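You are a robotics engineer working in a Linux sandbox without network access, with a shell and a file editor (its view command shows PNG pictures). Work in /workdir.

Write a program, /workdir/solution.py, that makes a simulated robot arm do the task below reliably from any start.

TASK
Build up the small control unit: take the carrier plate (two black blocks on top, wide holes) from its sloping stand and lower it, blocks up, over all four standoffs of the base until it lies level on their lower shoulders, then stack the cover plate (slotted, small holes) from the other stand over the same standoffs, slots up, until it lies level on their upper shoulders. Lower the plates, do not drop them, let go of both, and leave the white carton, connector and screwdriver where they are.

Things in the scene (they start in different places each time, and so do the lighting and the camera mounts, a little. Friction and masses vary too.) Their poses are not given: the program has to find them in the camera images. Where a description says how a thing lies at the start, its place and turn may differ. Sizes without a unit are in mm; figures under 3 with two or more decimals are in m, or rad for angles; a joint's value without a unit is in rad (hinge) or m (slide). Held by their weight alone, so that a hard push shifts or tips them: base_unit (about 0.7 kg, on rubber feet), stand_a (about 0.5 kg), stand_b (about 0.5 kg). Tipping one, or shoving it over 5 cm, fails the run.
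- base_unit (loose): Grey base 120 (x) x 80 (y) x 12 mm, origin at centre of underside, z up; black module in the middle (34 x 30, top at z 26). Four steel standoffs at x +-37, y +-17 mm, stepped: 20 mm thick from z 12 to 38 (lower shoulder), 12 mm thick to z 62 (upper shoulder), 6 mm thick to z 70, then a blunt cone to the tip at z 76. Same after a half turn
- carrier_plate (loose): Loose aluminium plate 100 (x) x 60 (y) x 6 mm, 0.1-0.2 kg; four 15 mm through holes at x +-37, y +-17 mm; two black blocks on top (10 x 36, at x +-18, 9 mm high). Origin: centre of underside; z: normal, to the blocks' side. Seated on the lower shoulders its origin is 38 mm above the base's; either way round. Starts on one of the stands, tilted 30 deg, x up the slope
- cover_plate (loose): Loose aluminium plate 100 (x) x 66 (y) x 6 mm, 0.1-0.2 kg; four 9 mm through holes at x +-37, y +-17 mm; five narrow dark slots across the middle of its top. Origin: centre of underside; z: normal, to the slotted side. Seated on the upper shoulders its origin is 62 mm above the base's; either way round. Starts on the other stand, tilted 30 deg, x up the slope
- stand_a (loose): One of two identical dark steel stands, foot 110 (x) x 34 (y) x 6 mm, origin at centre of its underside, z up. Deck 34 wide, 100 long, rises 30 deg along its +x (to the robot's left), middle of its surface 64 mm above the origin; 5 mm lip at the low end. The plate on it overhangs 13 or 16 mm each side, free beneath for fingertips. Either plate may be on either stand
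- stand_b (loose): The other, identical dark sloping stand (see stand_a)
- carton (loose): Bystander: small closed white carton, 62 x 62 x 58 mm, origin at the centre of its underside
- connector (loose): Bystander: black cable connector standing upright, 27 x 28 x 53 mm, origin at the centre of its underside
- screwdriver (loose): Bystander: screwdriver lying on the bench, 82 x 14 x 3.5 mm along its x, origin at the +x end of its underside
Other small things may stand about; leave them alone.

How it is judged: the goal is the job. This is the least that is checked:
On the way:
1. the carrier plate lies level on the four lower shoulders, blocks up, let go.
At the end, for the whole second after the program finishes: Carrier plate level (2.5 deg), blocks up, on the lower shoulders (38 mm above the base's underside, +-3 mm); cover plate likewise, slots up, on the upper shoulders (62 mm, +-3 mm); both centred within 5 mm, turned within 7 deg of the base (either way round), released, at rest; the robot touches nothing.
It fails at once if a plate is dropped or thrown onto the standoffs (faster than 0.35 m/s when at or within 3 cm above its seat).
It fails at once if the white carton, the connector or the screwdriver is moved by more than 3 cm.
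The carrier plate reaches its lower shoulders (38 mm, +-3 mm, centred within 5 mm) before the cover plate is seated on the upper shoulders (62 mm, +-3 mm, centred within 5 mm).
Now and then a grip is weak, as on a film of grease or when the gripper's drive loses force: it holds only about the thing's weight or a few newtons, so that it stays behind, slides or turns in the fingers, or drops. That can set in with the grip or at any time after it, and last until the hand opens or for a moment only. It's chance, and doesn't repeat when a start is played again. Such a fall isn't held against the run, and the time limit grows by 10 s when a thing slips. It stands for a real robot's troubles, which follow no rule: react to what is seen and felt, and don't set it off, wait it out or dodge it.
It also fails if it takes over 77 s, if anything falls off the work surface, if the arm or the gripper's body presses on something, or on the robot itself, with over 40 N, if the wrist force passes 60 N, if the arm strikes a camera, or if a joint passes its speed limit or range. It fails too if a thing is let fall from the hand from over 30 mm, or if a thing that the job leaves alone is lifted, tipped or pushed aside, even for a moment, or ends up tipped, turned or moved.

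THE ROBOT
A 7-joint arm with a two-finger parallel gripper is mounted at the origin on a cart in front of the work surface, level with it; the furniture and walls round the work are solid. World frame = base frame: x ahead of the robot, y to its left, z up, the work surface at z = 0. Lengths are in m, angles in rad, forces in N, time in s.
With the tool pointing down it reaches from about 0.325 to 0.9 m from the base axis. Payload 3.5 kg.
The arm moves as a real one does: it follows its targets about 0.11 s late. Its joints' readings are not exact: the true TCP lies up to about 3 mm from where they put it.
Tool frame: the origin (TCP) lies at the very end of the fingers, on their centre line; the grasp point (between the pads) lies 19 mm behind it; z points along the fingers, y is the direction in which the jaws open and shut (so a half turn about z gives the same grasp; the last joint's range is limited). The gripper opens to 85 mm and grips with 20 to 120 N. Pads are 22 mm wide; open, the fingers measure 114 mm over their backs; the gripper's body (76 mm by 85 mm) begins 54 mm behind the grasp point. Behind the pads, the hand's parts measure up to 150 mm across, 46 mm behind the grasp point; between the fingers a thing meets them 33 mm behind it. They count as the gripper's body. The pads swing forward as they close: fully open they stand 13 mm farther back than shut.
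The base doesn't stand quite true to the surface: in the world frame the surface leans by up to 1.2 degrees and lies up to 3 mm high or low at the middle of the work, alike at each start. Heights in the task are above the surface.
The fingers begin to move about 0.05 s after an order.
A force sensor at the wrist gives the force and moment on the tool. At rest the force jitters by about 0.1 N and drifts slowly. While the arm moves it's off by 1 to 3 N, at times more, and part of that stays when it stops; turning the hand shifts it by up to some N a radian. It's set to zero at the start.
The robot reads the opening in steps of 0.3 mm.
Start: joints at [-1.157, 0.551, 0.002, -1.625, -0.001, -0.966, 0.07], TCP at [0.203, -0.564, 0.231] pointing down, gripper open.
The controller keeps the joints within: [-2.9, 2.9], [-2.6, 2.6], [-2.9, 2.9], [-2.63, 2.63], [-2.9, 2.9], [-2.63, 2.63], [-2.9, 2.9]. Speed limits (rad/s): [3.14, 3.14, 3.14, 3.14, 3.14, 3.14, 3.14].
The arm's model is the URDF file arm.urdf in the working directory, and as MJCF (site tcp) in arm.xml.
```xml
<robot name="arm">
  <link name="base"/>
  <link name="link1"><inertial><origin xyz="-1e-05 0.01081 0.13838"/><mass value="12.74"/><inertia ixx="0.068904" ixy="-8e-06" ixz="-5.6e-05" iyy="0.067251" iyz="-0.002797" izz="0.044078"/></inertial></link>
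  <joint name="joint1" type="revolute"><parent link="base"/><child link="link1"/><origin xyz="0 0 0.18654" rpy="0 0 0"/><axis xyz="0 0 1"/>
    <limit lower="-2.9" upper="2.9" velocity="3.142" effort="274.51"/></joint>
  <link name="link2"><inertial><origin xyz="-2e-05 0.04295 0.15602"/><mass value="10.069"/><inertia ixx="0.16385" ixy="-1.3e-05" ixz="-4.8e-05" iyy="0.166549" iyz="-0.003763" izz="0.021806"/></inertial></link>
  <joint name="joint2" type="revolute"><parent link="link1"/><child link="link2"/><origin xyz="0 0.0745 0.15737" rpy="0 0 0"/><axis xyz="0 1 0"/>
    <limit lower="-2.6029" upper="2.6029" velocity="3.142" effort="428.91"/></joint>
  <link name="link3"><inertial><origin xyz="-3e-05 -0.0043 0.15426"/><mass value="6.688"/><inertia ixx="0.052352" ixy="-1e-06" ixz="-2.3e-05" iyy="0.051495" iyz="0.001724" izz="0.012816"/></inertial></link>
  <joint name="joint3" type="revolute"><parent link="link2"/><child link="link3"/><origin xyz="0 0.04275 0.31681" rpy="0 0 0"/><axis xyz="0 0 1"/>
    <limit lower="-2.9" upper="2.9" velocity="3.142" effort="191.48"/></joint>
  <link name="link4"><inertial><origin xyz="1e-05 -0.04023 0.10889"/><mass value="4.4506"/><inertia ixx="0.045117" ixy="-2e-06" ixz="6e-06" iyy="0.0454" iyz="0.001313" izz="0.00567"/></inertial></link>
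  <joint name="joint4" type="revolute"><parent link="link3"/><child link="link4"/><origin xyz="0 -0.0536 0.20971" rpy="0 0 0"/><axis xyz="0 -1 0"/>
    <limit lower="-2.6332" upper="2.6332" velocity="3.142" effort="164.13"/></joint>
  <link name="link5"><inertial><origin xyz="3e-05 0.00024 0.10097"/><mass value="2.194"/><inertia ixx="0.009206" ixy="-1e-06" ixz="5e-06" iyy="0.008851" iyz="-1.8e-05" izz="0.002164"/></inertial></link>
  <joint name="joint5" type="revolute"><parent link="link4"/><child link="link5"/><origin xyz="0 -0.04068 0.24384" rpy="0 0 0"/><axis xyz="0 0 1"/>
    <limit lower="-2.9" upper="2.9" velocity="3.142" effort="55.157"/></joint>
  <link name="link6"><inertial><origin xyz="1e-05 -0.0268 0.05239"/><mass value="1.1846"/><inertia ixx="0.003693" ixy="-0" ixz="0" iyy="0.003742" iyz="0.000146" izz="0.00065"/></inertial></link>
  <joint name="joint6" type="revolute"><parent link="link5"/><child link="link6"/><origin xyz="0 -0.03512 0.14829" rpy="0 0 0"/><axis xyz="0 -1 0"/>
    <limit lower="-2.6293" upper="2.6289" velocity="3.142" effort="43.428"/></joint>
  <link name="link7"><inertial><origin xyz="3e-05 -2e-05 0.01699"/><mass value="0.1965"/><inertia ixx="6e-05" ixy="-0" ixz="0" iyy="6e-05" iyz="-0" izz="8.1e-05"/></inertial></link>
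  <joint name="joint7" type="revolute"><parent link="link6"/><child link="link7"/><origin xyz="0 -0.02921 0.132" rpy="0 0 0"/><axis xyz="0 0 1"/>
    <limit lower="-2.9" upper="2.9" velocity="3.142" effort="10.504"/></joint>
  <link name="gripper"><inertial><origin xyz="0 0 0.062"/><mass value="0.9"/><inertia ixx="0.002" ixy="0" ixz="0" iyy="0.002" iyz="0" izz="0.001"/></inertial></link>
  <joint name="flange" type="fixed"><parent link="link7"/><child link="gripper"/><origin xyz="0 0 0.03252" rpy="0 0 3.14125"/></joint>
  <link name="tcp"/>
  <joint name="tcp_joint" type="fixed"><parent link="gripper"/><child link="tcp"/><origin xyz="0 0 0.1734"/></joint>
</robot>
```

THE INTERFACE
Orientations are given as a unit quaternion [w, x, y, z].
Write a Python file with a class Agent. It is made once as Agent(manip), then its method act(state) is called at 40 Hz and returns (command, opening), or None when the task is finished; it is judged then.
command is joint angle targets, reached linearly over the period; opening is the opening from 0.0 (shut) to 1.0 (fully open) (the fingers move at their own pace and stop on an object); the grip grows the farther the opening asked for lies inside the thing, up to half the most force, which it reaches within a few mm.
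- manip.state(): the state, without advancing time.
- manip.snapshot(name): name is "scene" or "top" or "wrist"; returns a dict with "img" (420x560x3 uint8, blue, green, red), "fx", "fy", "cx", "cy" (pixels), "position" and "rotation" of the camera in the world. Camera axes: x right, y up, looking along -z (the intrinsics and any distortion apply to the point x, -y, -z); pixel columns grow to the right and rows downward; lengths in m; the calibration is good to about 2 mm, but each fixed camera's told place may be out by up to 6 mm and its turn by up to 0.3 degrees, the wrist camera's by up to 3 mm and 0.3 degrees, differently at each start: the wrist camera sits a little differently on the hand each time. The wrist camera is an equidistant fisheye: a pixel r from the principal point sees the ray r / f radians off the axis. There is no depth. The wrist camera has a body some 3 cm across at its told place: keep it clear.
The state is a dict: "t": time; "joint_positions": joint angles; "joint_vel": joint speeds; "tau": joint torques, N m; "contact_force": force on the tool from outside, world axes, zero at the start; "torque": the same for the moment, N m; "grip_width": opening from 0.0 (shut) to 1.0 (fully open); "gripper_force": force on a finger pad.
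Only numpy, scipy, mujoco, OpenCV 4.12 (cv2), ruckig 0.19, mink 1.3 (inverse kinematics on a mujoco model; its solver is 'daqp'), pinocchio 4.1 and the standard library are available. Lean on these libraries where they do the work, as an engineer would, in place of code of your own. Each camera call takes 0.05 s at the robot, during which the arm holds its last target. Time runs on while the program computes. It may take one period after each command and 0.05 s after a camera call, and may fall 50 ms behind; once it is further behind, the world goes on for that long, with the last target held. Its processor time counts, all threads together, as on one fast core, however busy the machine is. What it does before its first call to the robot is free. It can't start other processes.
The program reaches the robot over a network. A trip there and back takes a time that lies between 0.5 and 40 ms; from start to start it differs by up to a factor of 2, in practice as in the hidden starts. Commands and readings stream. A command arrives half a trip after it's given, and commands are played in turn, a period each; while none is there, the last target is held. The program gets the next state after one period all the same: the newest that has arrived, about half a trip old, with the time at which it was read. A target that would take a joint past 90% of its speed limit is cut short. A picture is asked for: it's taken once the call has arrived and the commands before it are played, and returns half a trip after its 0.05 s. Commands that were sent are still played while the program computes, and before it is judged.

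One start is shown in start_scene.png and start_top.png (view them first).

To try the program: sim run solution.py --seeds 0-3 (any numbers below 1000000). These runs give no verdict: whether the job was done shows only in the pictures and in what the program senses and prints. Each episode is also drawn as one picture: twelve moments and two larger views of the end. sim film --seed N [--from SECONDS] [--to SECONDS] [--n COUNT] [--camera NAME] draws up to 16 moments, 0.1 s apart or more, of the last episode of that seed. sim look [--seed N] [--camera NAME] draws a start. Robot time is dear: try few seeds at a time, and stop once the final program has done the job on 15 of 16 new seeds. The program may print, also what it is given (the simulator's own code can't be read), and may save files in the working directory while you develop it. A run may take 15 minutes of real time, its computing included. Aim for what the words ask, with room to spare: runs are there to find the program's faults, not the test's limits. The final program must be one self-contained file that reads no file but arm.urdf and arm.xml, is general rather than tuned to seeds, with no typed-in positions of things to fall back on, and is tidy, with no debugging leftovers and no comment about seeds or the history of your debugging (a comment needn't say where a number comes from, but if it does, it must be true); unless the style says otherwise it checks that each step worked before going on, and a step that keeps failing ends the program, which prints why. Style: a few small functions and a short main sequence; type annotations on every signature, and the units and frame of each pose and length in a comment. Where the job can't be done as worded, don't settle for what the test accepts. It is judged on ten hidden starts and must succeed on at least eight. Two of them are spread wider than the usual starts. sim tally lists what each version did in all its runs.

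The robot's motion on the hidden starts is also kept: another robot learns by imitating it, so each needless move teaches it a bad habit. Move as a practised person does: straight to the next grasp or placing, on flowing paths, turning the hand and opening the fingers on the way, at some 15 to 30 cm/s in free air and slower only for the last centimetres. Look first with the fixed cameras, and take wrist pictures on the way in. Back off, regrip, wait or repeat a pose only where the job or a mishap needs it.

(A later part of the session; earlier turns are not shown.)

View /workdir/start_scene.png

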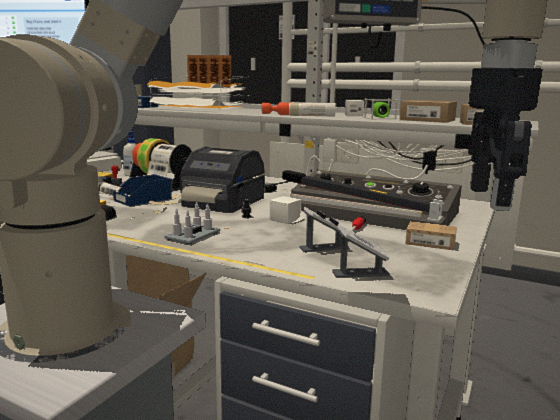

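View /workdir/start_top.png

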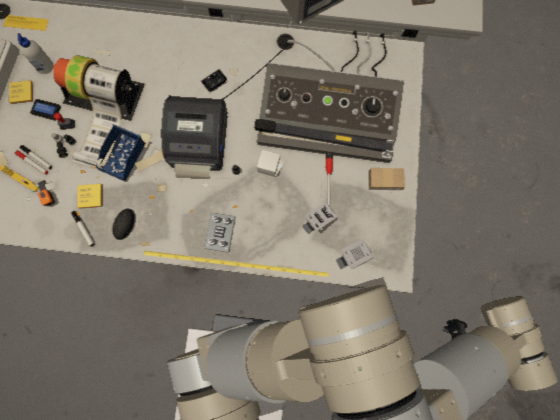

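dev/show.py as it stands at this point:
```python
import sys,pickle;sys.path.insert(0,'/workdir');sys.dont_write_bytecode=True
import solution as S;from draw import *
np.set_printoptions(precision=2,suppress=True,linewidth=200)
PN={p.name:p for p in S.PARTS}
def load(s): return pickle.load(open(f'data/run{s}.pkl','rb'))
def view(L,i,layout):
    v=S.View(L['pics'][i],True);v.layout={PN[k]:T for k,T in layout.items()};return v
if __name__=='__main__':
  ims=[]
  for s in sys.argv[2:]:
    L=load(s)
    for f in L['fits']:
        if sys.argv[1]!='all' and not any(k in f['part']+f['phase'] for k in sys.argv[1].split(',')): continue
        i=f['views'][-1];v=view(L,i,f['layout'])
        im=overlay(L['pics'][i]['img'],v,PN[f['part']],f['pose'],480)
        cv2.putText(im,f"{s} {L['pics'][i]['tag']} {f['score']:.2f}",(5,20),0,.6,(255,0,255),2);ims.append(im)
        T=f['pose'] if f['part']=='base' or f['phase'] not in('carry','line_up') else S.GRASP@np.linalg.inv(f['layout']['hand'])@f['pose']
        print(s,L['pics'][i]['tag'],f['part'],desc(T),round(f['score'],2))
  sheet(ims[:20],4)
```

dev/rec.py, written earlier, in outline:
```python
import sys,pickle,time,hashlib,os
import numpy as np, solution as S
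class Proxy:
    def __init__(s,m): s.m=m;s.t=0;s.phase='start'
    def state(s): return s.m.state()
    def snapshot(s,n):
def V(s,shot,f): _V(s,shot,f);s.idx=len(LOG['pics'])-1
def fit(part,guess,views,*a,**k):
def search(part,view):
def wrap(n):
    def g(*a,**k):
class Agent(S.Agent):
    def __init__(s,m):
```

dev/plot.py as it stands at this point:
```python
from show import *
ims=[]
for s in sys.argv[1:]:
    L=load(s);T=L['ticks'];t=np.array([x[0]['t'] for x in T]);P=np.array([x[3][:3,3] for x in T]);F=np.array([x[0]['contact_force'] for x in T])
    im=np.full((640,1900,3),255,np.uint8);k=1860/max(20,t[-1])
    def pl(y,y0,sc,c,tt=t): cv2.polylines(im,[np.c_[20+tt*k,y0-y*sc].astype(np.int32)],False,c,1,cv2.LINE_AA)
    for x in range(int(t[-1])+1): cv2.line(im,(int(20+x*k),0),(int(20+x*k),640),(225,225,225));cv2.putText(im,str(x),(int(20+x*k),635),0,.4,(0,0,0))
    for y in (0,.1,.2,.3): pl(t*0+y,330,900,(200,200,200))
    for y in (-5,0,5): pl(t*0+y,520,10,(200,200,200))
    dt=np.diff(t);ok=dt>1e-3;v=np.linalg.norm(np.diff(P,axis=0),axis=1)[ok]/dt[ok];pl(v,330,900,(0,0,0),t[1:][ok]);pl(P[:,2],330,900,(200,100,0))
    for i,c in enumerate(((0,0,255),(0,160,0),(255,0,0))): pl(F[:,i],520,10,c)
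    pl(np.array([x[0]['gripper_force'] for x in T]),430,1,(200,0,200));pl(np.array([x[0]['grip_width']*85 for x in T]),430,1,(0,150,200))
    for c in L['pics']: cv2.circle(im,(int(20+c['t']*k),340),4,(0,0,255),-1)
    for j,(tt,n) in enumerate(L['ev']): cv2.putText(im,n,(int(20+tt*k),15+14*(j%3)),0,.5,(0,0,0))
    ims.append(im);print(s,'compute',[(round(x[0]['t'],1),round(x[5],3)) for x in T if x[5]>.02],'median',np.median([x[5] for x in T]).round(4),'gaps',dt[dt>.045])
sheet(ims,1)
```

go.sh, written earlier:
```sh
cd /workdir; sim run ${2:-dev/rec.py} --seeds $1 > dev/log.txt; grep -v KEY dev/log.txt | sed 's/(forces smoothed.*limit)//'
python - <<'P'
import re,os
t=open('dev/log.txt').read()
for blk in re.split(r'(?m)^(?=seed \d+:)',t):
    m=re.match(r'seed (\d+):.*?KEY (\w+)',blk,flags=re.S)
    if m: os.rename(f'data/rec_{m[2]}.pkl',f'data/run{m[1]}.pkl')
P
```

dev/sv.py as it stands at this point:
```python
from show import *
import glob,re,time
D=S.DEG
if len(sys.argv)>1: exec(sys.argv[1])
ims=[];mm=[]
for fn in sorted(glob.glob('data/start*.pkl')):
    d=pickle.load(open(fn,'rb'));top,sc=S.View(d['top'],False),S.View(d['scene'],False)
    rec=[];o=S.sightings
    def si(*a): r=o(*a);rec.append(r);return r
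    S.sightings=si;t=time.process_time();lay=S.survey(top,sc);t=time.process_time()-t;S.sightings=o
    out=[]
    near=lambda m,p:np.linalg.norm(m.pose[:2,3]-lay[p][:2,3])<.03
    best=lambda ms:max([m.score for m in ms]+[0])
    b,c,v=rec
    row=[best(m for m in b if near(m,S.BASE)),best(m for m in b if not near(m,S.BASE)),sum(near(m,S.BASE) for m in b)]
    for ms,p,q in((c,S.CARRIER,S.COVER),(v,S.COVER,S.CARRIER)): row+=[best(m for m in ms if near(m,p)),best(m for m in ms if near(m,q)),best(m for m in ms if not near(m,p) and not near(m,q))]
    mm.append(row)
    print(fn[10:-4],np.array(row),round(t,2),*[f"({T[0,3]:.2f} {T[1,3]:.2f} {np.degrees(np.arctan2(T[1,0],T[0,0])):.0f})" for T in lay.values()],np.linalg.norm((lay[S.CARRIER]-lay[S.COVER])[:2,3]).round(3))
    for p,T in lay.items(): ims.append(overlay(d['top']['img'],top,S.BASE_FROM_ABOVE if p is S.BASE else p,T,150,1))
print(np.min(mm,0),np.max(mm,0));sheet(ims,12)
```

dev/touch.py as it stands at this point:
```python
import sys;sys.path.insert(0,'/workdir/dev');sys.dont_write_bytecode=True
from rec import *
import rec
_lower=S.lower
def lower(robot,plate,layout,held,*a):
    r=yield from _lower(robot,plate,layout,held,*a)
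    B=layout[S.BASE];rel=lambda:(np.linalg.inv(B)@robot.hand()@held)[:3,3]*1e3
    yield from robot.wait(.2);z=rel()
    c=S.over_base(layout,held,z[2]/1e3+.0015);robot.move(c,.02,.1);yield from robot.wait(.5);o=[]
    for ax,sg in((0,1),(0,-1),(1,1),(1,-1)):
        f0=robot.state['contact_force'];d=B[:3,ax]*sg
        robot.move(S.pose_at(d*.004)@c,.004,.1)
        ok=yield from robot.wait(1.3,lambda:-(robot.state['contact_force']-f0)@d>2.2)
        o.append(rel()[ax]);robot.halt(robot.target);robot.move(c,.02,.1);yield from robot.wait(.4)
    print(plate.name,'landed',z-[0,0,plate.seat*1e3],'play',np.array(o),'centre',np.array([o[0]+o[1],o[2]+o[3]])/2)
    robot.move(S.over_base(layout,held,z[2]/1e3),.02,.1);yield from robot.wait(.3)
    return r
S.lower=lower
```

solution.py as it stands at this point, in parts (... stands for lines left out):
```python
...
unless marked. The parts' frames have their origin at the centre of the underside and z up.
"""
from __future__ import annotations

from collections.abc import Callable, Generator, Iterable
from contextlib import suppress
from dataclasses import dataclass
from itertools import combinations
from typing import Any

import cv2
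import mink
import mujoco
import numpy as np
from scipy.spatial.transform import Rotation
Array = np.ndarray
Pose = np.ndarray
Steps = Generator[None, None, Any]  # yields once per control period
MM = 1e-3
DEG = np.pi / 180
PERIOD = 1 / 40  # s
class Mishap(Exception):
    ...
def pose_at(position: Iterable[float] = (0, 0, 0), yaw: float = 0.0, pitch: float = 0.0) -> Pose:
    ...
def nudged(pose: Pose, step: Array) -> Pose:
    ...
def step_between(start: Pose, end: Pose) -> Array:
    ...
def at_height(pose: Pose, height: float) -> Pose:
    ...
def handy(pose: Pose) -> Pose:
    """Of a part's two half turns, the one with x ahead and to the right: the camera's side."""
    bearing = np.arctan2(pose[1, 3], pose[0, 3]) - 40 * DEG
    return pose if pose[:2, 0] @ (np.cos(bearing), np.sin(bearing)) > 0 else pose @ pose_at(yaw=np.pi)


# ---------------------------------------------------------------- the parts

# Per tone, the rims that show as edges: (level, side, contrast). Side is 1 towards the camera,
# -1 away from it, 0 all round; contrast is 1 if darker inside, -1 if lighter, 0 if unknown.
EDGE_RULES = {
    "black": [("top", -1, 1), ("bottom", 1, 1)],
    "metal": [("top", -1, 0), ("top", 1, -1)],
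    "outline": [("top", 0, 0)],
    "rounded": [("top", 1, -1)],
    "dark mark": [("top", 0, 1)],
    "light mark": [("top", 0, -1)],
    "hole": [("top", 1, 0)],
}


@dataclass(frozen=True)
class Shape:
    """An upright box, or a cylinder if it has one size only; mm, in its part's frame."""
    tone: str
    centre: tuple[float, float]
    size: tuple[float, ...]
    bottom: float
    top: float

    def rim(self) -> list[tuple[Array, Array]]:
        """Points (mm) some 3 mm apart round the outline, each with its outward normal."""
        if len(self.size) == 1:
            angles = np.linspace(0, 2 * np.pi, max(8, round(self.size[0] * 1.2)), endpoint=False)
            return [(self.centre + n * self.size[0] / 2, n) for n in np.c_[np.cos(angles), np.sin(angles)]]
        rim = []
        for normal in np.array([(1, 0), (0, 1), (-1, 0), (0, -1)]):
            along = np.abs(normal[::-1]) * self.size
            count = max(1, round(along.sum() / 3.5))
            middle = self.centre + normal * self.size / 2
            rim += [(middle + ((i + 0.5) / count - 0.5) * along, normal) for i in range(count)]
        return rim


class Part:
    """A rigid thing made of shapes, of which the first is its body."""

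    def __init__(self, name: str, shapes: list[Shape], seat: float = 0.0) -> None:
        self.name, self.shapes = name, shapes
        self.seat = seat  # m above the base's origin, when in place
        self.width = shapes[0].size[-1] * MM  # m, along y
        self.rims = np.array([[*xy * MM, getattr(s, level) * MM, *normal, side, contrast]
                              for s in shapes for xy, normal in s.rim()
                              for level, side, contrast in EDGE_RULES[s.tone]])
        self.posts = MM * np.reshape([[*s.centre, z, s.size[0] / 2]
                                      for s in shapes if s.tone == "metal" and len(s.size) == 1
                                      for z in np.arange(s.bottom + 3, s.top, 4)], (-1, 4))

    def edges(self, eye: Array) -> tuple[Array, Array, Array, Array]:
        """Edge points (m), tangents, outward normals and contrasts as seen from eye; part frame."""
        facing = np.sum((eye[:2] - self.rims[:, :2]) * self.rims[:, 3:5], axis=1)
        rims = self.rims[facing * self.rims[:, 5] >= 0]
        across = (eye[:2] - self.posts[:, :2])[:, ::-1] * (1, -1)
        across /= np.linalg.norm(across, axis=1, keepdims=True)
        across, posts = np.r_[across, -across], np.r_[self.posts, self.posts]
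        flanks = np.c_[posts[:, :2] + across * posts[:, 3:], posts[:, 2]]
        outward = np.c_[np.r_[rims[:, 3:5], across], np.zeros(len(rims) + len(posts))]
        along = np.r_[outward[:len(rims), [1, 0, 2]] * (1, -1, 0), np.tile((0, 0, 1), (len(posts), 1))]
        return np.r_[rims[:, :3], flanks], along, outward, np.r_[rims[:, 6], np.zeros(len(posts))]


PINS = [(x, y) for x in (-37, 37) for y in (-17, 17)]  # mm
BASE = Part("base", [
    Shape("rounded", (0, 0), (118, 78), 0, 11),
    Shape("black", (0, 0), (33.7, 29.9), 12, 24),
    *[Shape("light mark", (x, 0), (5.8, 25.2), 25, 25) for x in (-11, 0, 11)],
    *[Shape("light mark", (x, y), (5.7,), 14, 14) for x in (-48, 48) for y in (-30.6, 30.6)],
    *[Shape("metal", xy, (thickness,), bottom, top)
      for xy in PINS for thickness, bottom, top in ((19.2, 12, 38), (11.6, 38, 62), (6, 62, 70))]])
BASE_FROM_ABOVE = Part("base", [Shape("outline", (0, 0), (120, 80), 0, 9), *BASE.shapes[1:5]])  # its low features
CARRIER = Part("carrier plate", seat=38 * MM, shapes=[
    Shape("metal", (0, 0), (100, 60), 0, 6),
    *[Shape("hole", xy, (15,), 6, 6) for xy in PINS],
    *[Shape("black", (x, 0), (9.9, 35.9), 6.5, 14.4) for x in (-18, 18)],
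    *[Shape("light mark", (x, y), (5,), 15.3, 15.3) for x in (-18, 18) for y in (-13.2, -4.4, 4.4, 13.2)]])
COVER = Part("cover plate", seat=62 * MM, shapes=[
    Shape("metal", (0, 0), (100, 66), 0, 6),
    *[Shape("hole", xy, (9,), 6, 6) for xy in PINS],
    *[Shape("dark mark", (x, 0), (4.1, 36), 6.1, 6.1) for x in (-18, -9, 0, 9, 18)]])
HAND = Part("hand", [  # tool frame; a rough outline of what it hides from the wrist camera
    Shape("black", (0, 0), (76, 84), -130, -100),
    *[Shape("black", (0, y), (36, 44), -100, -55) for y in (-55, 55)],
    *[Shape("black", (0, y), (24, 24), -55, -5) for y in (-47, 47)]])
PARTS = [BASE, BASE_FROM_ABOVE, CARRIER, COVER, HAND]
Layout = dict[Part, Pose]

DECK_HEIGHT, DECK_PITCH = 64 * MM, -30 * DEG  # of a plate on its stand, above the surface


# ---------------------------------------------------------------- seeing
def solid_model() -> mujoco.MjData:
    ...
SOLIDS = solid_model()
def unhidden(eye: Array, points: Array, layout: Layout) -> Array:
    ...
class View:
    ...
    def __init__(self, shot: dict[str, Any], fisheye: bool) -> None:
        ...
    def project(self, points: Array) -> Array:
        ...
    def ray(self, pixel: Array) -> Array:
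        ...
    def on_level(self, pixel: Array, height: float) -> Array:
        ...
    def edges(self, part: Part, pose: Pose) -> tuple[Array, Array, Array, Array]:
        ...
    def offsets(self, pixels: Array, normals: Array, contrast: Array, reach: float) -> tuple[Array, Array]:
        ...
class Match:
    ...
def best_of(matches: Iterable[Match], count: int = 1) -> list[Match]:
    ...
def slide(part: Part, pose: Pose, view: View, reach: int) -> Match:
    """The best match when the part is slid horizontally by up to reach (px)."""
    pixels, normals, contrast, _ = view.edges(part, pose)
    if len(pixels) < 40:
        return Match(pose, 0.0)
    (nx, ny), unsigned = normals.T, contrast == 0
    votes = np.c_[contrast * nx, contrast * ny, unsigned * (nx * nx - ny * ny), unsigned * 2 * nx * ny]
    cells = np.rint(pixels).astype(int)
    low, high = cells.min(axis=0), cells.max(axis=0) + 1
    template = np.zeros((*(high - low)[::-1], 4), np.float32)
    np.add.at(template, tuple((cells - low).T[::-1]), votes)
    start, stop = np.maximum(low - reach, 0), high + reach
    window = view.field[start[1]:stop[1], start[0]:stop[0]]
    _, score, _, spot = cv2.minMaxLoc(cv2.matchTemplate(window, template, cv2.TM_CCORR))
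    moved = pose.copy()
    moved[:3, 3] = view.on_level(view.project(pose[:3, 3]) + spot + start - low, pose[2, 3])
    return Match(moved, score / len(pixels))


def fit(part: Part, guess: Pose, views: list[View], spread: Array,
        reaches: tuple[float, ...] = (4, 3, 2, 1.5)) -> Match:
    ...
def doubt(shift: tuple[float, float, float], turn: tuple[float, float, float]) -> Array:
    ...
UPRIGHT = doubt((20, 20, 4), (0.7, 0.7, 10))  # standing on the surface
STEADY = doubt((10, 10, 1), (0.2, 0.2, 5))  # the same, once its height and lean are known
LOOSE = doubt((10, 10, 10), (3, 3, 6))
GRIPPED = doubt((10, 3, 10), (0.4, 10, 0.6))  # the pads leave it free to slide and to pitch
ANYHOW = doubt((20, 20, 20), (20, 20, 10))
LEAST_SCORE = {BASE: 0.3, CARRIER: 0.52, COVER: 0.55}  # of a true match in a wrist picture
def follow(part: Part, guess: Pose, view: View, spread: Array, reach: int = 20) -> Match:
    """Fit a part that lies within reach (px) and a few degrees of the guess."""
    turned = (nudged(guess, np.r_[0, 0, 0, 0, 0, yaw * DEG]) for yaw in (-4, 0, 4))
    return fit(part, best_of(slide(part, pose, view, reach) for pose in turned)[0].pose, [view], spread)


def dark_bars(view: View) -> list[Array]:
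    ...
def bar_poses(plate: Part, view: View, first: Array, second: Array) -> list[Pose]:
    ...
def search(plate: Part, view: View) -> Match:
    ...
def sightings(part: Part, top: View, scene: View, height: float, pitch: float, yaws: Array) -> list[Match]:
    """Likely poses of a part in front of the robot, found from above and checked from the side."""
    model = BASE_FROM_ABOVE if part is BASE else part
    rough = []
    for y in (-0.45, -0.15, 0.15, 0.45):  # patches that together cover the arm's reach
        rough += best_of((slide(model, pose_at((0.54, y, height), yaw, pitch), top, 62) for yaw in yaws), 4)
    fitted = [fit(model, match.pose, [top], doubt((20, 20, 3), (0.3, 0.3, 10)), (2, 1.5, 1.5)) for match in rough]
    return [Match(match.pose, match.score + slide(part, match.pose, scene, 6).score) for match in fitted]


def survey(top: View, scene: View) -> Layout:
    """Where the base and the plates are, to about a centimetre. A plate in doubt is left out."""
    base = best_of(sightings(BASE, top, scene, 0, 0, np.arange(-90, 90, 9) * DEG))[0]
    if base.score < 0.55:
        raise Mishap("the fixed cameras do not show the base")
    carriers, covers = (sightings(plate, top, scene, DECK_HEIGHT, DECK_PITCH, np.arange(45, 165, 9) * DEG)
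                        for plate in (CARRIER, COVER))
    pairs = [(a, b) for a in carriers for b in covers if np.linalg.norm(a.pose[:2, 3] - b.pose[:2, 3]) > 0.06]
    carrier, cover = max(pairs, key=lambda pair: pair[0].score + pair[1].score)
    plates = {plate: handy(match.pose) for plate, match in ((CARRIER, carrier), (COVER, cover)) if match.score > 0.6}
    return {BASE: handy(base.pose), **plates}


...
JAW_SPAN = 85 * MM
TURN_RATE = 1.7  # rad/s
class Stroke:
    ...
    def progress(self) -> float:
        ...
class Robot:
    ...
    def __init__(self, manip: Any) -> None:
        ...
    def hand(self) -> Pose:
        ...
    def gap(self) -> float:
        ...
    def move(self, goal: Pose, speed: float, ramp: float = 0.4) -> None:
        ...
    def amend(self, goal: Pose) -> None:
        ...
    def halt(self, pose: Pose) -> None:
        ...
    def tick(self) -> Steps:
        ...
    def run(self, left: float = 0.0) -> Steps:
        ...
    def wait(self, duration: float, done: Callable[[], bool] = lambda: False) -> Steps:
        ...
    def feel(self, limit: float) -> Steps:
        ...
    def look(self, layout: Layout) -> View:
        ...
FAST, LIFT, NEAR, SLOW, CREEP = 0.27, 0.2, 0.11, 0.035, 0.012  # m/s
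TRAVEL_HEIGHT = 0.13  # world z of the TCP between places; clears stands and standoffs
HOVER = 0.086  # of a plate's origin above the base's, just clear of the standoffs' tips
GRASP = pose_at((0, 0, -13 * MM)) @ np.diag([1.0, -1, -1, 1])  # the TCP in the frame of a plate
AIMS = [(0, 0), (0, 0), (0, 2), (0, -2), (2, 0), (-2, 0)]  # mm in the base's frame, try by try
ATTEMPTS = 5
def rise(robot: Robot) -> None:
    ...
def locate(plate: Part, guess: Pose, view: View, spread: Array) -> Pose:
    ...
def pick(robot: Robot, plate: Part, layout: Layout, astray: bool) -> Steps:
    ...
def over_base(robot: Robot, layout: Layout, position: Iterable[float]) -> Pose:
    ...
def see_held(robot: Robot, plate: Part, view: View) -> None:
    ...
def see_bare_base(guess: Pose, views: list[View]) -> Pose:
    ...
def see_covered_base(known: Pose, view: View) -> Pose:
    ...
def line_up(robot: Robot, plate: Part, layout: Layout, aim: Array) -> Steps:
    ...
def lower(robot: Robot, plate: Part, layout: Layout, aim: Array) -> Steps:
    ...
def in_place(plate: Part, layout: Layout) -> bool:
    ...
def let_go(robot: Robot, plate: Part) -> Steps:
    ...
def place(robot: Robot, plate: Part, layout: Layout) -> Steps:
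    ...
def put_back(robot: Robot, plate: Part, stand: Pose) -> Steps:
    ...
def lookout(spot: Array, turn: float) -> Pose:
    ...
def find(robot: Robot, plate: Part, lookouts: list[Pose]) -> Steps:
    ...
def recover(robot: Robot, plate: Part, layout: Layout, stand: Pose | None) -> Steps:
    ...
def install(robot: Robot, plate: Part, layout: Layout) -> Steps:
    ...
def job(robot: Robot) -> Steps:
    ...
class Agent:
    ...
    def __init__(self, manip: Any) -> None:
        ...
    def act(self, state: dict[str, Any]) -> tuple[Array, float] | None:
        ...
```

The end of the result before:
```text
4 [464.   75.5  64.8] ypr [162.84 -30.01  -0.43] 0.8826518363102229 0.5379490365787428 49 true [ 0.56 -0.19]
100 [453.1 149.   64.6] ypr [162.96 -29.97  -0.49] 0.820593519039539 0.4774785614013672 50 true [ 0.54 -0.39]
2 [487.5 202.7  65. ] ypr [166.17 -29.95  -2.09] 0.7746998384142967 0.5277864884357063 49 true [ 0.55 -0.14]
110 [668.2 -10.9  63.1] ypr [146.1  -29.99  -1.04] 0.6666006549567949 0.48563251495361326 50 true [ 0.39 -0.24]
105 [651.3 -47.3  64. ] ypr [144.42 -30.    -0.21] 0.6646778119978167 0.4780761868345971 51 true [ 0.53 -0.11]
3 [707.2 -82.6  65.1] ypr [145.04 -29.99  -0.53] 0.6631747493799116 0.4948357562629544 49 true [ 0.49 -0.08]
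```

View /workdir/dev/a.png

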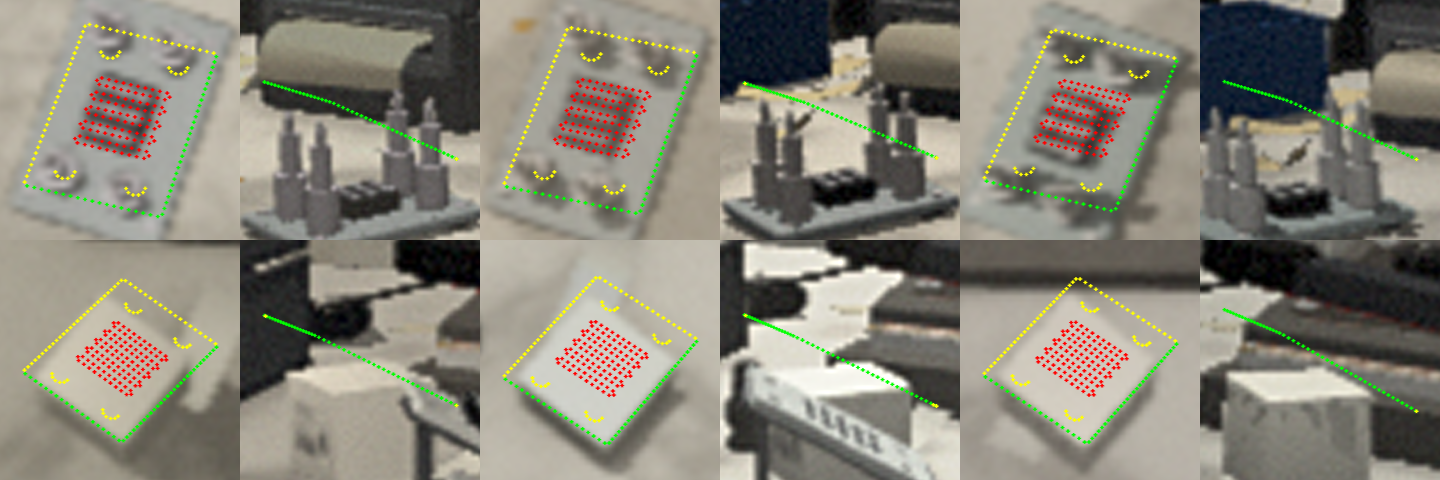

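```bash
cd /workdir; python - <<'E'
s=open('solution.py').read()
def R(a,b):
    global s
    assert a in s,a
    s=s.replace(a,b)
R('''HAND = Part("hand"''','''STAND = Part("stand", [Shape("black", (0, 0), (110, 34), 0, 6)])  # its foot
HAND = Part("hand"''')
R("CARRIER, COVER, HAND]","CARRIER, COVER, STAND, HAND]")
R('''    return [Match(match.pose, match.score + slide(part, match.pose, scene, 6).score) for match in fitted]
''','''    for match in fitted:
        footing = pose_at((*match.pose[:2, 3], 0), np.arctan2(match.pose[1, 0], match.pose[0, 0]))
        match.score += slide(BASE if part is BASE else STAND, footing, scene, 7).score
    return fitted
''')
R("for yaw in (-4, 0, 4))","for yaw in (-6, -2, 2, 6))")
open('solution.py','w').write(s)
E
python dev/sv.py | cut -c1-62
```

```text
0 [0.88 0.51 3.   1.38 1.11 0.79 1.3  1.18 0.93] 0.97 (0.59 0.
1 [0.95 0.46 4.   1.37 1.17 0.8  1.31 1.19 0.95] 0.97 (0.56 0.
100 [0.9  0.47 4.   1.31 1.16 0.81 1.27 1.11 0.89] 0.95 (0.47 
101 [0.92 0.44 3.   1.27 1.16 0.85 1.36 1.17 0.87] 0.94 (0.42 
102 [0.94 0.45 3.   1.34 1.08 0.88 1.17 1.2  0.86] 0.91 (0.42 
103 [0.91 0.48 3.   1.43 1.08 0.71 1.25 1.29 0.7 ] 0.91 (0.51 
104 [0.89 0.52 3.   1.17 1.06 0.81 1.26 1.1  0.82] 0.93 (0.49 
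105 [0.88 0.55 6.   1.25 1.19 0.79 1.27 1.13 0.87] 0.94 (0.52 
106 [0.91 0.51 3.   1.05 1.13 0.67 1.28 0.9  0.87] 0.97 (0.56 
107 [0.89 0.53 4.   1.36 1.14 0.82 1.32 1.13 0.97] 0.99 (0.53 
108 [0.88 0.54 4.   1.41 1.17 0.9  1.37 1.2  0.82] 0.94 (0.54 
109 [1.   0.43 3.   1.37 1.18 0.8  1.31 1.14 0.74] 0.94 (0.45 
110 [0.68 0.43 3.   0.86 1.11 0.79 1.26 0.5  0.72] 0.96 (0.42 
111 [0.88 0.44 4.   0.75 1.09 0.74 1.22 0.   0.7 ] 0.97 (0.47 
112 [0.91 0.46 6.   1.3  1.04 0.94 1.16 1.1  0.92] 0.96 (0.46 
113 [0.91 0.42 4.   1.34 1.16 0.94 1.33 1.07 0.96] 0.96 (0.47 
114 [0.98 0.52 3.   1.24 1.12 0.79 1.26 1.05 0.72] 0.95 (0.45 
115 [0.93 0.59 4.   1.34 1.15 0.79 1.31 1.12 0.8 ] 0.95 (0.51 
116 [0.87 0.5  4.   1.32 1.21 0.77 1.34 0.   0.82] 0.95 (0.45 
117 [0.82 0.43 3.   1.07 0.77 0.76 0.9  0.45 0.77] 0.95 (0.47 
118 [0.93 0.49 3.   1.21 1.26 0.82 1.35 1.15 0.99] 0.95 (0.43 
119 [1.03 0.57 6.   1.37 1.21 0.86 1.39 1.22 1.01] 0.99 (0.43 
120 [0.99 0.46 3.   1.24 1.09 0.84 1.22 1.11 0.85] 1.01 (0.55 
121 [0.98 0.49 4.   1.21 1.25 0.77 1.28 1.12 0.87] 0.99 (0.48 
122 [0.97 0.55 7.   1.34 0.   0.8  0.94 1.15 0.87] 1.03 (0.49 
123 [0.73 0.42 3.   1.16 1.15 0.82 1.22 1.08 0.8 ] 0.98 (0.47 
2 [0.79 0.48 3.   1.23 1.15 0.99 1.24 1.24 0.89] 0.99 (0.49 0.
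3 [1.08 0.46 4.   1.28 1.25 0.82 1.34 0.9  0.81] 0.95 (0.43 0.
4 [0.95 0.4  4.   1.4  1.19 0.72 1.31 0.   0.78] 0.98 (0.48 0.
5 [1.02 0.39 3.   1.35 1.19 0.92 1.21 1.17 0.78] 1.02 (0.52 0.
6 [1.06 0.5  4.   1.2  1.18 0.83 1.37 1.11 0.95] 0.9 (0.42 0.2
7 [0.96 0.53 8.   1.26 1.16 0.91 1.36 1.07 0.93] 0.99 (0.49 0.
[0.68 0.39 3.   0.75 0.   0.67 0.9  0.   0.7 ] [1.08 0.59 8.
```

```bash
cd /workdir; cat > dev/comb.py <<'E'
from show import *
import glob,itertools
D=S.DEG;data=[]
for fn in sorted(glob.glob('data/start*.pkl')):
    d=pickle.load(open(fn,'rb'));top,sc=S.View(d['top'],False),S.View(d['scene'],False)
    B=S.best_of(S.sightings(S.BASE,top,sc,0,0,np.arange(-90,90,9)*D))[0].pose;o=[]
    for p in(S.CARRIER,S.COVER):
        r=[]
        for m in S.sightings(p,top,sc,.064,-30*D,np.arange(45,165,9)*D):
            st=S.slide(S.STAND,S.pose_at((*m.pose[:2,3],0),np.arctan2(m.pose[1,0],m.pose[0,0])),sc,7).score
            n=len(sc.edges(p,m.pose)[0]);ps=S.slide(p,m.pose,sc,6).score
            if np.linalg.norm((m.pose-B)[:2,3])>.06: r.append([*m.pose[:2,3],m.score-st,st,ps,ps*min(1,n/150),S.slide(p,m.pose,top,1).score])
        o.append(np.array(r))
    data.append((fn,o))
def run(w,truth=None):
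    M=[];T=[];lo=[];hi=[]
    for i,(fn,(a,b)) in enumerate(data):
        sa,sb=a[:,2:]@w,b[:,2:]@w;s=sa[:,None]+sb;s[np.linalg.norm(a[:,None,:2]-b[:,:2],axis=2)<.06]=0
        k=np.unravel_index(s.argmax(),s.shape);t=(a[k[0],:2],b[k[1],:2]) if truth is None else truth[i];T.append(t)
        na,nb=np.linalg.norm(a[:,:2]-t[0],axis=1)<.03,np.linalg.norm(b[:,:2]-t[1],axis=1)<.03;ok=na[:,None]&nb
        M.append((s[ok].max()-s[~ok].max())/s[ok].max());lo.append(min(sa[na].max(),sb[nb].max()))
        hi.append(max(ss[(np.linalg.norm(x[:,:2]-t[0],axis=1)>.05)&(np.linalg.norm(x[:,:2]-t[1],axis=1)>.05)].max() for ss,x in((sa,a),(sb,b))))
    return np.sort(M)[:5],np.sort(lo)[:4],np.sort(hi)[-4:],T
truth=run(np.array([1,0,1,0,0]))[3]
for w in([1,0,1,0,0],[1,1,0,0,0],[1,0,0,1,0],[1,.3,0,1,0],[1,.3,0,.5,0],[1,.3,0,0,0],[1,0,0,0,0],[1,.3,0,.5,1],[1,.3,0,0,1],[1,0,0,0,1]): print(w,*run(np.array(w),truth)[:3])
E
python dev/comb.py
```

```text
[1, 0, 1, 0, 0] [0.07 0.11 0.12 0.15 0.17] [0.67 0.69 0.73 0.76] [0.57 0.66 0.66 0.67]
[1, 1, 0, 0, 0] [-0.03  0.01  0.03  0.04  0.05] [0.75 0.86 0.87 0.9 ] [0.97 0.99 0.99 1.01]
[1, 0, 0, 1, 0] [0.14 0.15 0.17 0.18 0.19] [0.67 0.69 0.73 0.76] [0.48 0.49 0.5  0.54]
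[1, 0.3, 0, 1, 0] [0.13 0.13 0.15 0.16 0.16] [0.83 0.84 0.93 0.95] [0.65 0.66 0.66 0.73]
[1, 0.3, 0, 0.5, 0] [0.11 0.12 0.12 0.12 0.14] [0.66 0.67 0.74 0.77] [0.57 0.57 0.58 0.6 ]
[1, 0.3, 0, 0, 0] [0.04 0.07 0.07 0.08 0.09] [0.5  0.5  0.53 0.56] [0.5  0.5  0.5  0.51]
[1, 0, 0, 0, 0] [0.08 0.08 0.1  0.1  0.11] [0.34 0.34 0.38 0.39] [0.32 0.32 0.32 0.32]
[1, 0.3, 0, 0.5, 1] [0.11 0.12 0.13 0.13 0.13] [0.93 0.97 0.99 1.03] [0.8  0.8  0.83 0.84]
[1, 0.3, 0, 0, 1] [0.05 0.09 0.09 0.11 0.11] [0.78 0.8  0.8  0.82] [0.74 0.75 0.76 0.77]
[1, 0, 0, 0, 1] [0.05 0.09 0.09 0.09 0.1 ] [0.58 0.62 0.65 0.67] [0.58 0.58 0.58 0.59]
```

```bash
cd /workdir; python - <<'E'
s=open('solution.py').read()
def R(a,b):
    global s
    assert a in s,a
    s=s.replace(a,b)
R('''STAND = Part("stand", [Shape("black", (0, 0), (110, 34), 0, 6)])  # its foot
''','')
R("COVER, STAND, HAND]","COVER, HAND]")
R('''    for match in fitted:
        footing = pose_at((*match.pose[:2, 3], 0), np.arctan2(match.pose[1, 0], match.pose[0, 0]))
        match.score += slide(BASE if part is BASE else STAND, footing, scene, 7).score
    return fitted
''','''    return [Match(match.pose, match.score + slide(part, match.pose, scene, 6).score) for match in fitted]
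''')
R("return Match(moved, score / len(pixels))","return Match(moved, score / max(len(pixels), 150))  # a few edges match too easily")
R('''    pairs = [(a, b) for a in carriers for b in covers if np.linalg.norm(a.pose[:2, 3] - b.pose[:2, 3]) > 0.06]
''','''    pairs = [pair for pair in product(carriers, covers)
             if all(np.linalg.norm((a.pose - b.pose)[:2, 3]) > 0.06 for a, b in combinations((base, *pair), 2))]
''')
R("import combinations","import combinations, product")
R("match.score > 0.6}","match.score > 0.58}")
open('solution.py','w').write(s)
E
python dev/sv.py | tail -1
cat > dev/fault.py <<'E'
import sys;sys.path.insert(0,'/workdir/dev');sys.dont_write_bytecode=True
import rec,json,hashlib
from rec import S,LOG,np
class Agent(rec.Agent):
    # dev only: the fingers ease off once, to imitate a weak grip
    spec=None;t0=None;t1=None
    def act(s,st):
        r=super().act(st)
        if r is None: return r
        if s.spec is None: s.spec=SPEC
        plate,phase,delay,dur=s.spec;R=s.robot
        if s.t0 is None and R.holding and R.holding.name.startswith(plate) and rec.P[0].phase==phase: s.t0=st['t']
        if s.t0 is not None and s.t0+delay<=st['t']<s.t0+delay+dur and R.holding:
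            return r[0],(R.holding.width+.0015)/.085
        return r
E
cat > dev/f.sh <<'E'
# usage: f.sh seed plate phase delay dur
cd /workdir; (cat dev/fault.py; echo "SPEC=('$2','$3',$4,$5)") > dev/fault_run.py; echo "== $*"; bash dev/go.sh $1 dev/fault_run.py | grep -v '^1 run'
E
bash dev/f.sh 12 car line_up 0 0.8; bash dev/f.sh 13 car line_up 1.3 0.3; bash dev/f.sh 14 cov line_up 1.3 0.3;  bash dev/f.sh 15 car lower 0 0.3
```

```text
[0.68 0.4  3.   0.67 0.   0.38 0.78 0.   0.36] [1.09 0.59 8.   1.12 0.85 0.49 1.32 0.8  0.54]
== 12 car line_up 0 0.8
seed 12: ran (24.47 s, 1.28 s of it while the program computed)
  peaks : {'wrist_N': 9.23, 'joint_speed': 0.26}
  printed:
    Trouble with the carrier plate: it slipped out of the fingers.
    0.1:pick 4.2:line_up 5.1:MISHAP it slipped out of the fingers 5.1:recover 5.1:let_go 5.6:pick 9.1:line_up 12.4:lower 14.4:let_go 14.5:pick 18.3:line_up 20.5:lower 22.2:let_go end 23.2
    scores car0.92 car0.86 car0.92 car0.73 bas0.67 car0.75 bas0.59 car0.81 cov0.93 cov0.74 car0.88 cov0.84
seed 12 drawn, picture: /workdir/pics/film_50_12.png
== 13 car line_up 1.3 0.3
seed 13: ran (24.08 s, 1.26 s of it while the program computed)
  peaks : {'wrist_N': 53.53, 'joint_speed': 0.33}
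  printed:
    Trouble with the carrier plate: it slipped out of the fingers.
    0.1:pick 4.8:line_up 6.6:MISHAP it slipped out of the fingers 6.6:recover 6.6:let_go 7.1:pick 10.7:line_up 13.1:lower 15.1:let_go 15.2:pick 18.5:line_up 20.1:lower 21.8:let_go end 22.8
    scores car0.91 car0.86 car0.84 car0.71 bas0.69 car0.72 bas0.59 car0.78 cov0.91 cov0.79 car0.80 cov0.77
seed 13 drawn, picture: /workdir/pics/film_51_13.png
== 14 cov line_up 1.3 0.3
seed 14: ran (27.99 s, 1.75 s of it while the program computed)
  peaks : {'wrist_N': 29.58, 'joint_speed': 0.47}
  printed:
    Trouble with the cover plate: it slipped out of the fingers.
    0.1:pick 5.2:line_up 7.7:lower 9.8:let_go 13.0:pick 15.9:line_up 17.7:MISHAP it slipped out of the fingers 17.7:recover 17.7:let_go 18.2:pick 22.0:line_up 24.0:lower 25.7:let_go end 26.7
    scores car0.89 car0.76 bas0.64 car0.76 bas0.58 car0.79 cov0.19 cov0.88 cov0.85 cov0.90 cov0.73 cov0.70 car0.84 cov0.78
seed 14 drawn, picture: /workdir/pics/film_52_14.png
== 15 car lower 0 0.3
seed 15: ran (28.04 s, 1.03 s of it while the program computed)
  peaks : {'wrist_N': 13.14, 'joint_speed': 0.59}
  printed:
    Trouble with the carrier plate: it slipped out of the fingers.
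    0.1:pick 4.7:line_up 7.0:lower 7.5:MISHAP it slipped out of the fingers 7.5:recover 7.5:let_go 10.7:pick 14.3:line_up 15.5:lower 17.7:let_go 17.8:pick 21.7:line_up 24.1:lower 25.7:let_go end 26.7
    scores car0.85 car0.73 bas0.62 car0.73 bas0.56 car0.00 car0.14 car0.86 car0.83 car0.72 bas0.68 car0.73 bas0.41 car0.80 cov0.85 cov0.72 car0.84 cov0.79
seed 15 drawn, picture: /workdir/pics/film_53_15.png
```

```bash
cd /workdir; python dev/plot.py 13 14; cp dev/a.png dev/b.png; python - <<'E'
import sys;sys.path.insert(0,'dev')
from show import *
for s in (13,14):
    L=load(s)
    for st,r,tg,h,ph,_ in L['ticks']:
        if (s==13 and 10.0<st['t']<11) or (s==14 and 21.3<st['t']<22.3): print(s,f"{st['t']:.2f}",ph,tg[2,3].round(4),h[2,3].round(4),st['contact_force'],round(st['grip_width']*85,1),round(st['gripper_force']))
    for f in L['fits']: print(f['phase'],f['part'],desc(f['pose']),round(f['score'],2)) if f['phase'] in('pick','search') else 0
L=load(14);top,sc=[S.View(c,False) for c in L['pics'][1:3]]
for p in (S.CARRIER,S.COVER):
    for m in S.best_of(S.sightings(p,top,sc,.064,-30*S.DEG,np.arange(45,165,9)*S.DEG),5): print(p.name,desc(m.pose),round(m.score,2))
L15=load(15);L13=load(13)
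sheet([L['pics'][1]['img'],L['pics'][2]['img']]+[c['img'] for c in L13['pics'][4:6]]+[c['img'] for c in L15['pics'][6:10]],4)
E
```

View /workdir/dev/a.png

```text
13 compute [(0.1, 1.027), (3.5, 0.024), (7.1, 0.262), (8.4, 0.029), (12.5, 0.061), (13.1, 0.037), (15.2, 0.035), (17.1, 0.033), (20.1, 0.061), (21.9, 0.035)] median 0.0 gaps [1.19 0.09 0.31 0.09 0.09 0.09 0.09 0.09 0.09 0.09]
14 compute [(0.1, 0.99), (3.9, 0.028), (7.2, 0.063), (7.7, 0.041), (9.9, 0.207), (13.0, 0.437), (14.6, 0.025), (18.2, 0.191), (19.6, 0.029), (24.0, 0.053), (25.8, 0.033)] median 0.0 gaps [1.19 0.09 0.09 0.09 0.29 0.52 0.09 0.25 0.09 0.09 0.09]
13 10.02 pick -0.006 -0.0031 [0.39 0.21 0.1 ] 78.1 0
13 10.04 pick -0.0065 -0.0036 [ 0.06 -0.04  0.38] 78.1 0
13 10.07 pick -0.007 -0.0041 [0.02 0.36 0.18] 78.1 0
13 10.09 pick -0.0075 -0.0046 [ 0.46 -0.02  0.2 ] 78.1 0
13 10.12 pick -0.0079 -0.0051 [ 0.36 -0.1   0.42] 78.1 0
13 10.14 pick -0.0084 -0.0056 [ 0.73 -0.55 -0.02] 78.1 0
13 10.17 pick -0.0087 -0.0061 [ 0.9   0.06 -0.03] 78.1 0
13 10.19 pick -0.009 -0.0066 [0.26 0.18 0.1 ] 78.1 0
13 10.22 pick -0.0093 -0.0071 [ 0.76  0.15 -0.32] 78.1 0
13 10.24 pick -0.0095 -0.0076 [0.81 0.22 0.21] 78.1 0
13 10.27 pick -0.0096 -0.0081 [ 0.3  -0.01  0.44] 78.1 0
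13 10.29 pick -0.0097 -0.0085 [ 0.15 -0.04  0.35] 78.1 0
13 10.32 pick -0.0097 -0.0089 [-0.21 -0.17  0.12] 78.1 0
13 10.34 pick -0.0097 -0.0092 [ 0.08 -0.47  0.39] 78.1 0
13 10.37 pick -0.0097 -0.0094 [ 0.3  -0.33  0.25] 78.1 0
13 10.39 pick -0.0097 -0.0096 [ 0.25 -0.31  0.27] 78.1 0
13 10.42 pick -0.0097 -0.0097 [ 0.22 -0.16  0.09] 78.1 0
13 10.44 pick -0.0097 -0.0098 [ 0.32 -0.09  0.1 ] 78.1 0
13 10.47 pick -0.0097 -0.0098 [ 0.17 -0.05  0.12] 78.1 0
13 10.49 pick -0.0097 -0.0098 [ 0.28 -0.2   0.39] 78.1 0
13 10.52 pick -0.0097 -0.0097 [ 0.28 -0.2   0.54] 78.1 0
13 10.54 pick -0.0097 -0.0097 [ 0.11 -0.24  0.26] 77.4 0
13 10.57 pick -0.0097 -0.0097 [-0.06  3.32 11.36] 74.7 6
13 10.59 pick -0.0097 -0.0089 [-4.8  12.75 33.47] 71.3 16
13 10.62 pick -0.0097 -0.0079 [-0.58 12.34 32.16] 67.9 16
13 10.64 pick -0.0097 -0.007 [-4.09 13.6  44.65] 64.5 22
13 10.67 pick -0.0097 -0.0062 [-4.96 16.13 59.64] 60.8 30
13 10.69 line_up -0.0097 -0.0053 [-5.76 13.93 36.94] 58.0 60
13 10.72 line_up -0.0096 -0.0055 [-1.46 17.72 60.81] 58.0 79
13 10.74 line_up -0.0093 -0.0054 [-6.18 16.07 47.75] 58.0 72
13 10.77 line_up -0.0086 -0.0054 [-3.67 15.84 43.69] 58.0 70
13 10.79 line_up -0.0077 -0.0054 [-3.01 13.65 44.88] 58.0 71
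13 10.82 line_up -0.0063 -0.0054 [-4.86 13.6  46.36] 58.0 72
13 10.84 line_up -0.0045 -0.0054 [-3.58 15.28 45.15] 58.0 71
13 10.87 line_up -0.0022 -0.0054 [-3.3  14.69 39.77] 58.0 68
13 10.89 line_up 0.0005 -0.0053 [-2.65 13.05 34.66] 58.0 66
13 10.92 line_up 0.0037 -0.0052 [-0.31 11.13 24.37] 58.0 62
13 10.94 line_up 0.0073 -0.005 [ 1.18  8.43 10.45] 57.7 63
13 10.97 line_up 0.0114 -0.0047 [ 2.94  1.85 -1.55] 57.7 64
13 10.99 line_up 0.0157 -0.004 [-0.03 -1.39 -3.17] 57.7 64
pick carrier plate [ 634.4 -276.9   60.6] ypr [-83.52  30.47   0.26] 0.91
search carrier plate [577.8 -51.5   4.1] ypr [161.64  -2.94  -0.09] 0.86
pick carrier plate [578.5 -50.8   3.2] ypr [-18.39   2.82   0.3 ] 0.84
pick cover plate [467.6 -41.9  63.9] ypr [-37.47  29.51   1.73] 0.91
14 21.32 pick -0.0161 -0.0139 [ 0.4   0.02 -0.05] 83.8 0
14 21.34 pick -0.0163 -0.0144 [-0.08 -0.05 -0.12] 83.8 0
14 21.37 pick -0.0165 -0.0148 [-0.    0.14  0.09] 83.8 0
14 21.39 pick -0.0166 -0.0153 [-0.01 -0.   -0.15] 83.8 0
14 21.42 pick -0.0166 -0.0157 [ 0.31 -0.14 -0.47] 83.8 0
14 21.44 pick -0.0166 -0.016 [ 0.33  0.43 -0.11] 83.8 0
14 21.47 pick -0.0162 -0.0162 [-0.51  1.45 12.68] 84.2 7
14 21.49 pick -0.0159 -0.0161 [-0.87  1.3   4.85] 84.2 2
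14 21.52 pick -0.0153 -0.0162 [-0.5   0.92  8.79] 84.2 5
14 21.54 pick -0.0145 -0.0162 [-1.64  1.38 11.78] 84.2 6
14 21.57 pick -0.0136 -0.0162 [-0.78  1.75  9.11] 84.2 5
14 21.59 pick -0.0127 -0.0161 [-0.67  1.83  6.64] 84.2 3
14 21.62 pick -0.0118 -0.0161 [-0.57  1.13  4.59] 84.2 2
14 21.64 pick -0.0112 -0.016 [ 0.2   0.03 -0.27] 84.2 0
14 21.67 pick -0.0108 -0.0157 [ 0.09  0.07 -0.56] 83.8 0
14 21.69 pick -0.0107 -0.0151 [ 0.35  0.05 -0.18] 83.8 0
14 21.72 pick -0.0107 -0.0142 [ 0.67  0.45 -0.21] 83.8 0
14 21.74 pick -0.0107 -0.0133 [ 0.46  0.64 -0.32] 83.8 0
14 21.77 pick -0.0107 -0.0124 [0.22 0.76 0.27] 83.8 0
14 21.79 pick -0.0107 -0.0116 [0.98 0.74 0.25] 83.8 0
14 21.82 pick -0.0107 -0.011 [1.01 0.68 0.03] 83.5 0
14 21.84 pick -0.0107 -0.0107 [ 0.55  0.21 -0.13] 80.4 0
14 21.87 pick -0.0107 -0.0105 [ 0.28 -0.22 -0.09] 77.4 0
14 21.89 pick -0.0107 -0.0104 [ 0.2  -0.16 -0.18] 74.0 0
14 21.92 pick -0.0107 -0.0105 [ 0.16 -0.23 -0.19] 70.6 0
14 21.94 pick -0.0107 -0.0105 [0.3  2.15 4.79] 67.2 3
14 21.97 line_up -0.0107 -0.0098 [-4.55 13.74 47.6 ] 63.8 76
14 21.99 line_up -0.0106 -0.0089 [ 5.91 -3.25  0.41] 63.1 68
14 22.02 line_up -0.0102 -0.0093 [-1.27  0.53  4.37] 63.1 71
14 22.04 line_up -0.0096 -0.0095 [-1.96 11.39 39.5 ] 63.5 86
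14 22.07 line_up -0.0086 -0.0093 [3.12 4.11 4.27] 63.1 69
14 22.09 line_up -0.0073 -0.0094 [ 1.32  0.02 17.36] 63.5 79
14 22.12 line_up -0.0055 -0.0094 [-1.28 -0.3  16.61] 63.5 78
14 22.14 line_up -0.0032 -0.0093 [1.86 2.16 8.52] 63.1 72
14 22.17 line_up -0.0005 -0.0092 [ 1.02  0.06 -1.78] 63.1 67
14 22.19 line_up 0.0027 -0.0091 [ 0.31 -0.69 -2.16] 63.1 67
14 22.22 line_up 0.0064 -0.0086 [-0.81  1.1  -3.33] 63.1 67
14 22.24 line_up 0.0104 -0.0074 [-1.37  0.94 -2.81] 63.1 67
14 22.27 line_up 0.0148 -0.0056 [-0.58  0.29 -2.51] 63.1 67
14 22.29 line_up 0.0194 -0.0032 [-0.77  0.04 -3.61] 63.1 67
pick carrier plate [580.1 -59.7  63.6] ypr [-71.36  30.38   0.34] 0.89
search cover plate [550.2  88.6  46.6] ypr [16.35  8.45  3.74] 0.19
search cover plate [ 403.3 -414.8   55.8] ypr [-82.58  30.61   0.94] 0.88
pick cover plate [ 403.7 -413.5   57.1] ypr [-82.92  30.67   0.02] 0.85
search cover plate [ 463.6 -186.7   -4.3] ypr [168.46   0.01  -0.66] 0.9
pick cover plate [ 464.6 -186.4   -3.7] ypr [-11.28  -0.49  -0.14] 0.73
carrier plate [580.2 -50.3  63.6] ypr [109.58 -30.01  -0.78] 0.84
carrier plate [579.8 -50.4  62.5] ypr [109.71 -29.83   3.62] 0.83
carrier plate [580.2 -50.4  63.2] ypr [108.02 -29.7   -4.48] 0.74
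carrier plate [ 684.6 -383.7   64.6] ypr [106.12 -29.8   -3.59] 0.41
carrier plate [697.9 -17.1  62. ] ypr [ 67.61 -29.91  -2.32] 0.4
cover plate [583.2 -47.8  65. ] ypr [111.17 -29.95  -1.59] 0.61
cover plate [660.8 568.6  64.1] ypr [ 84.34 -29.96  -1.68] 0.39
cover plate [698.2 -18.3  63.2] ypr [ 65.37 -29.84   3.32] 0.38
cover plate [ 444.8 -392.8   62.3] ypr [120.37 -29.97  -1.68] 0.38
cover plate [ 449.  -384.3   64.4] ypr [111.14 -29.98  -1.56] 0.37
```

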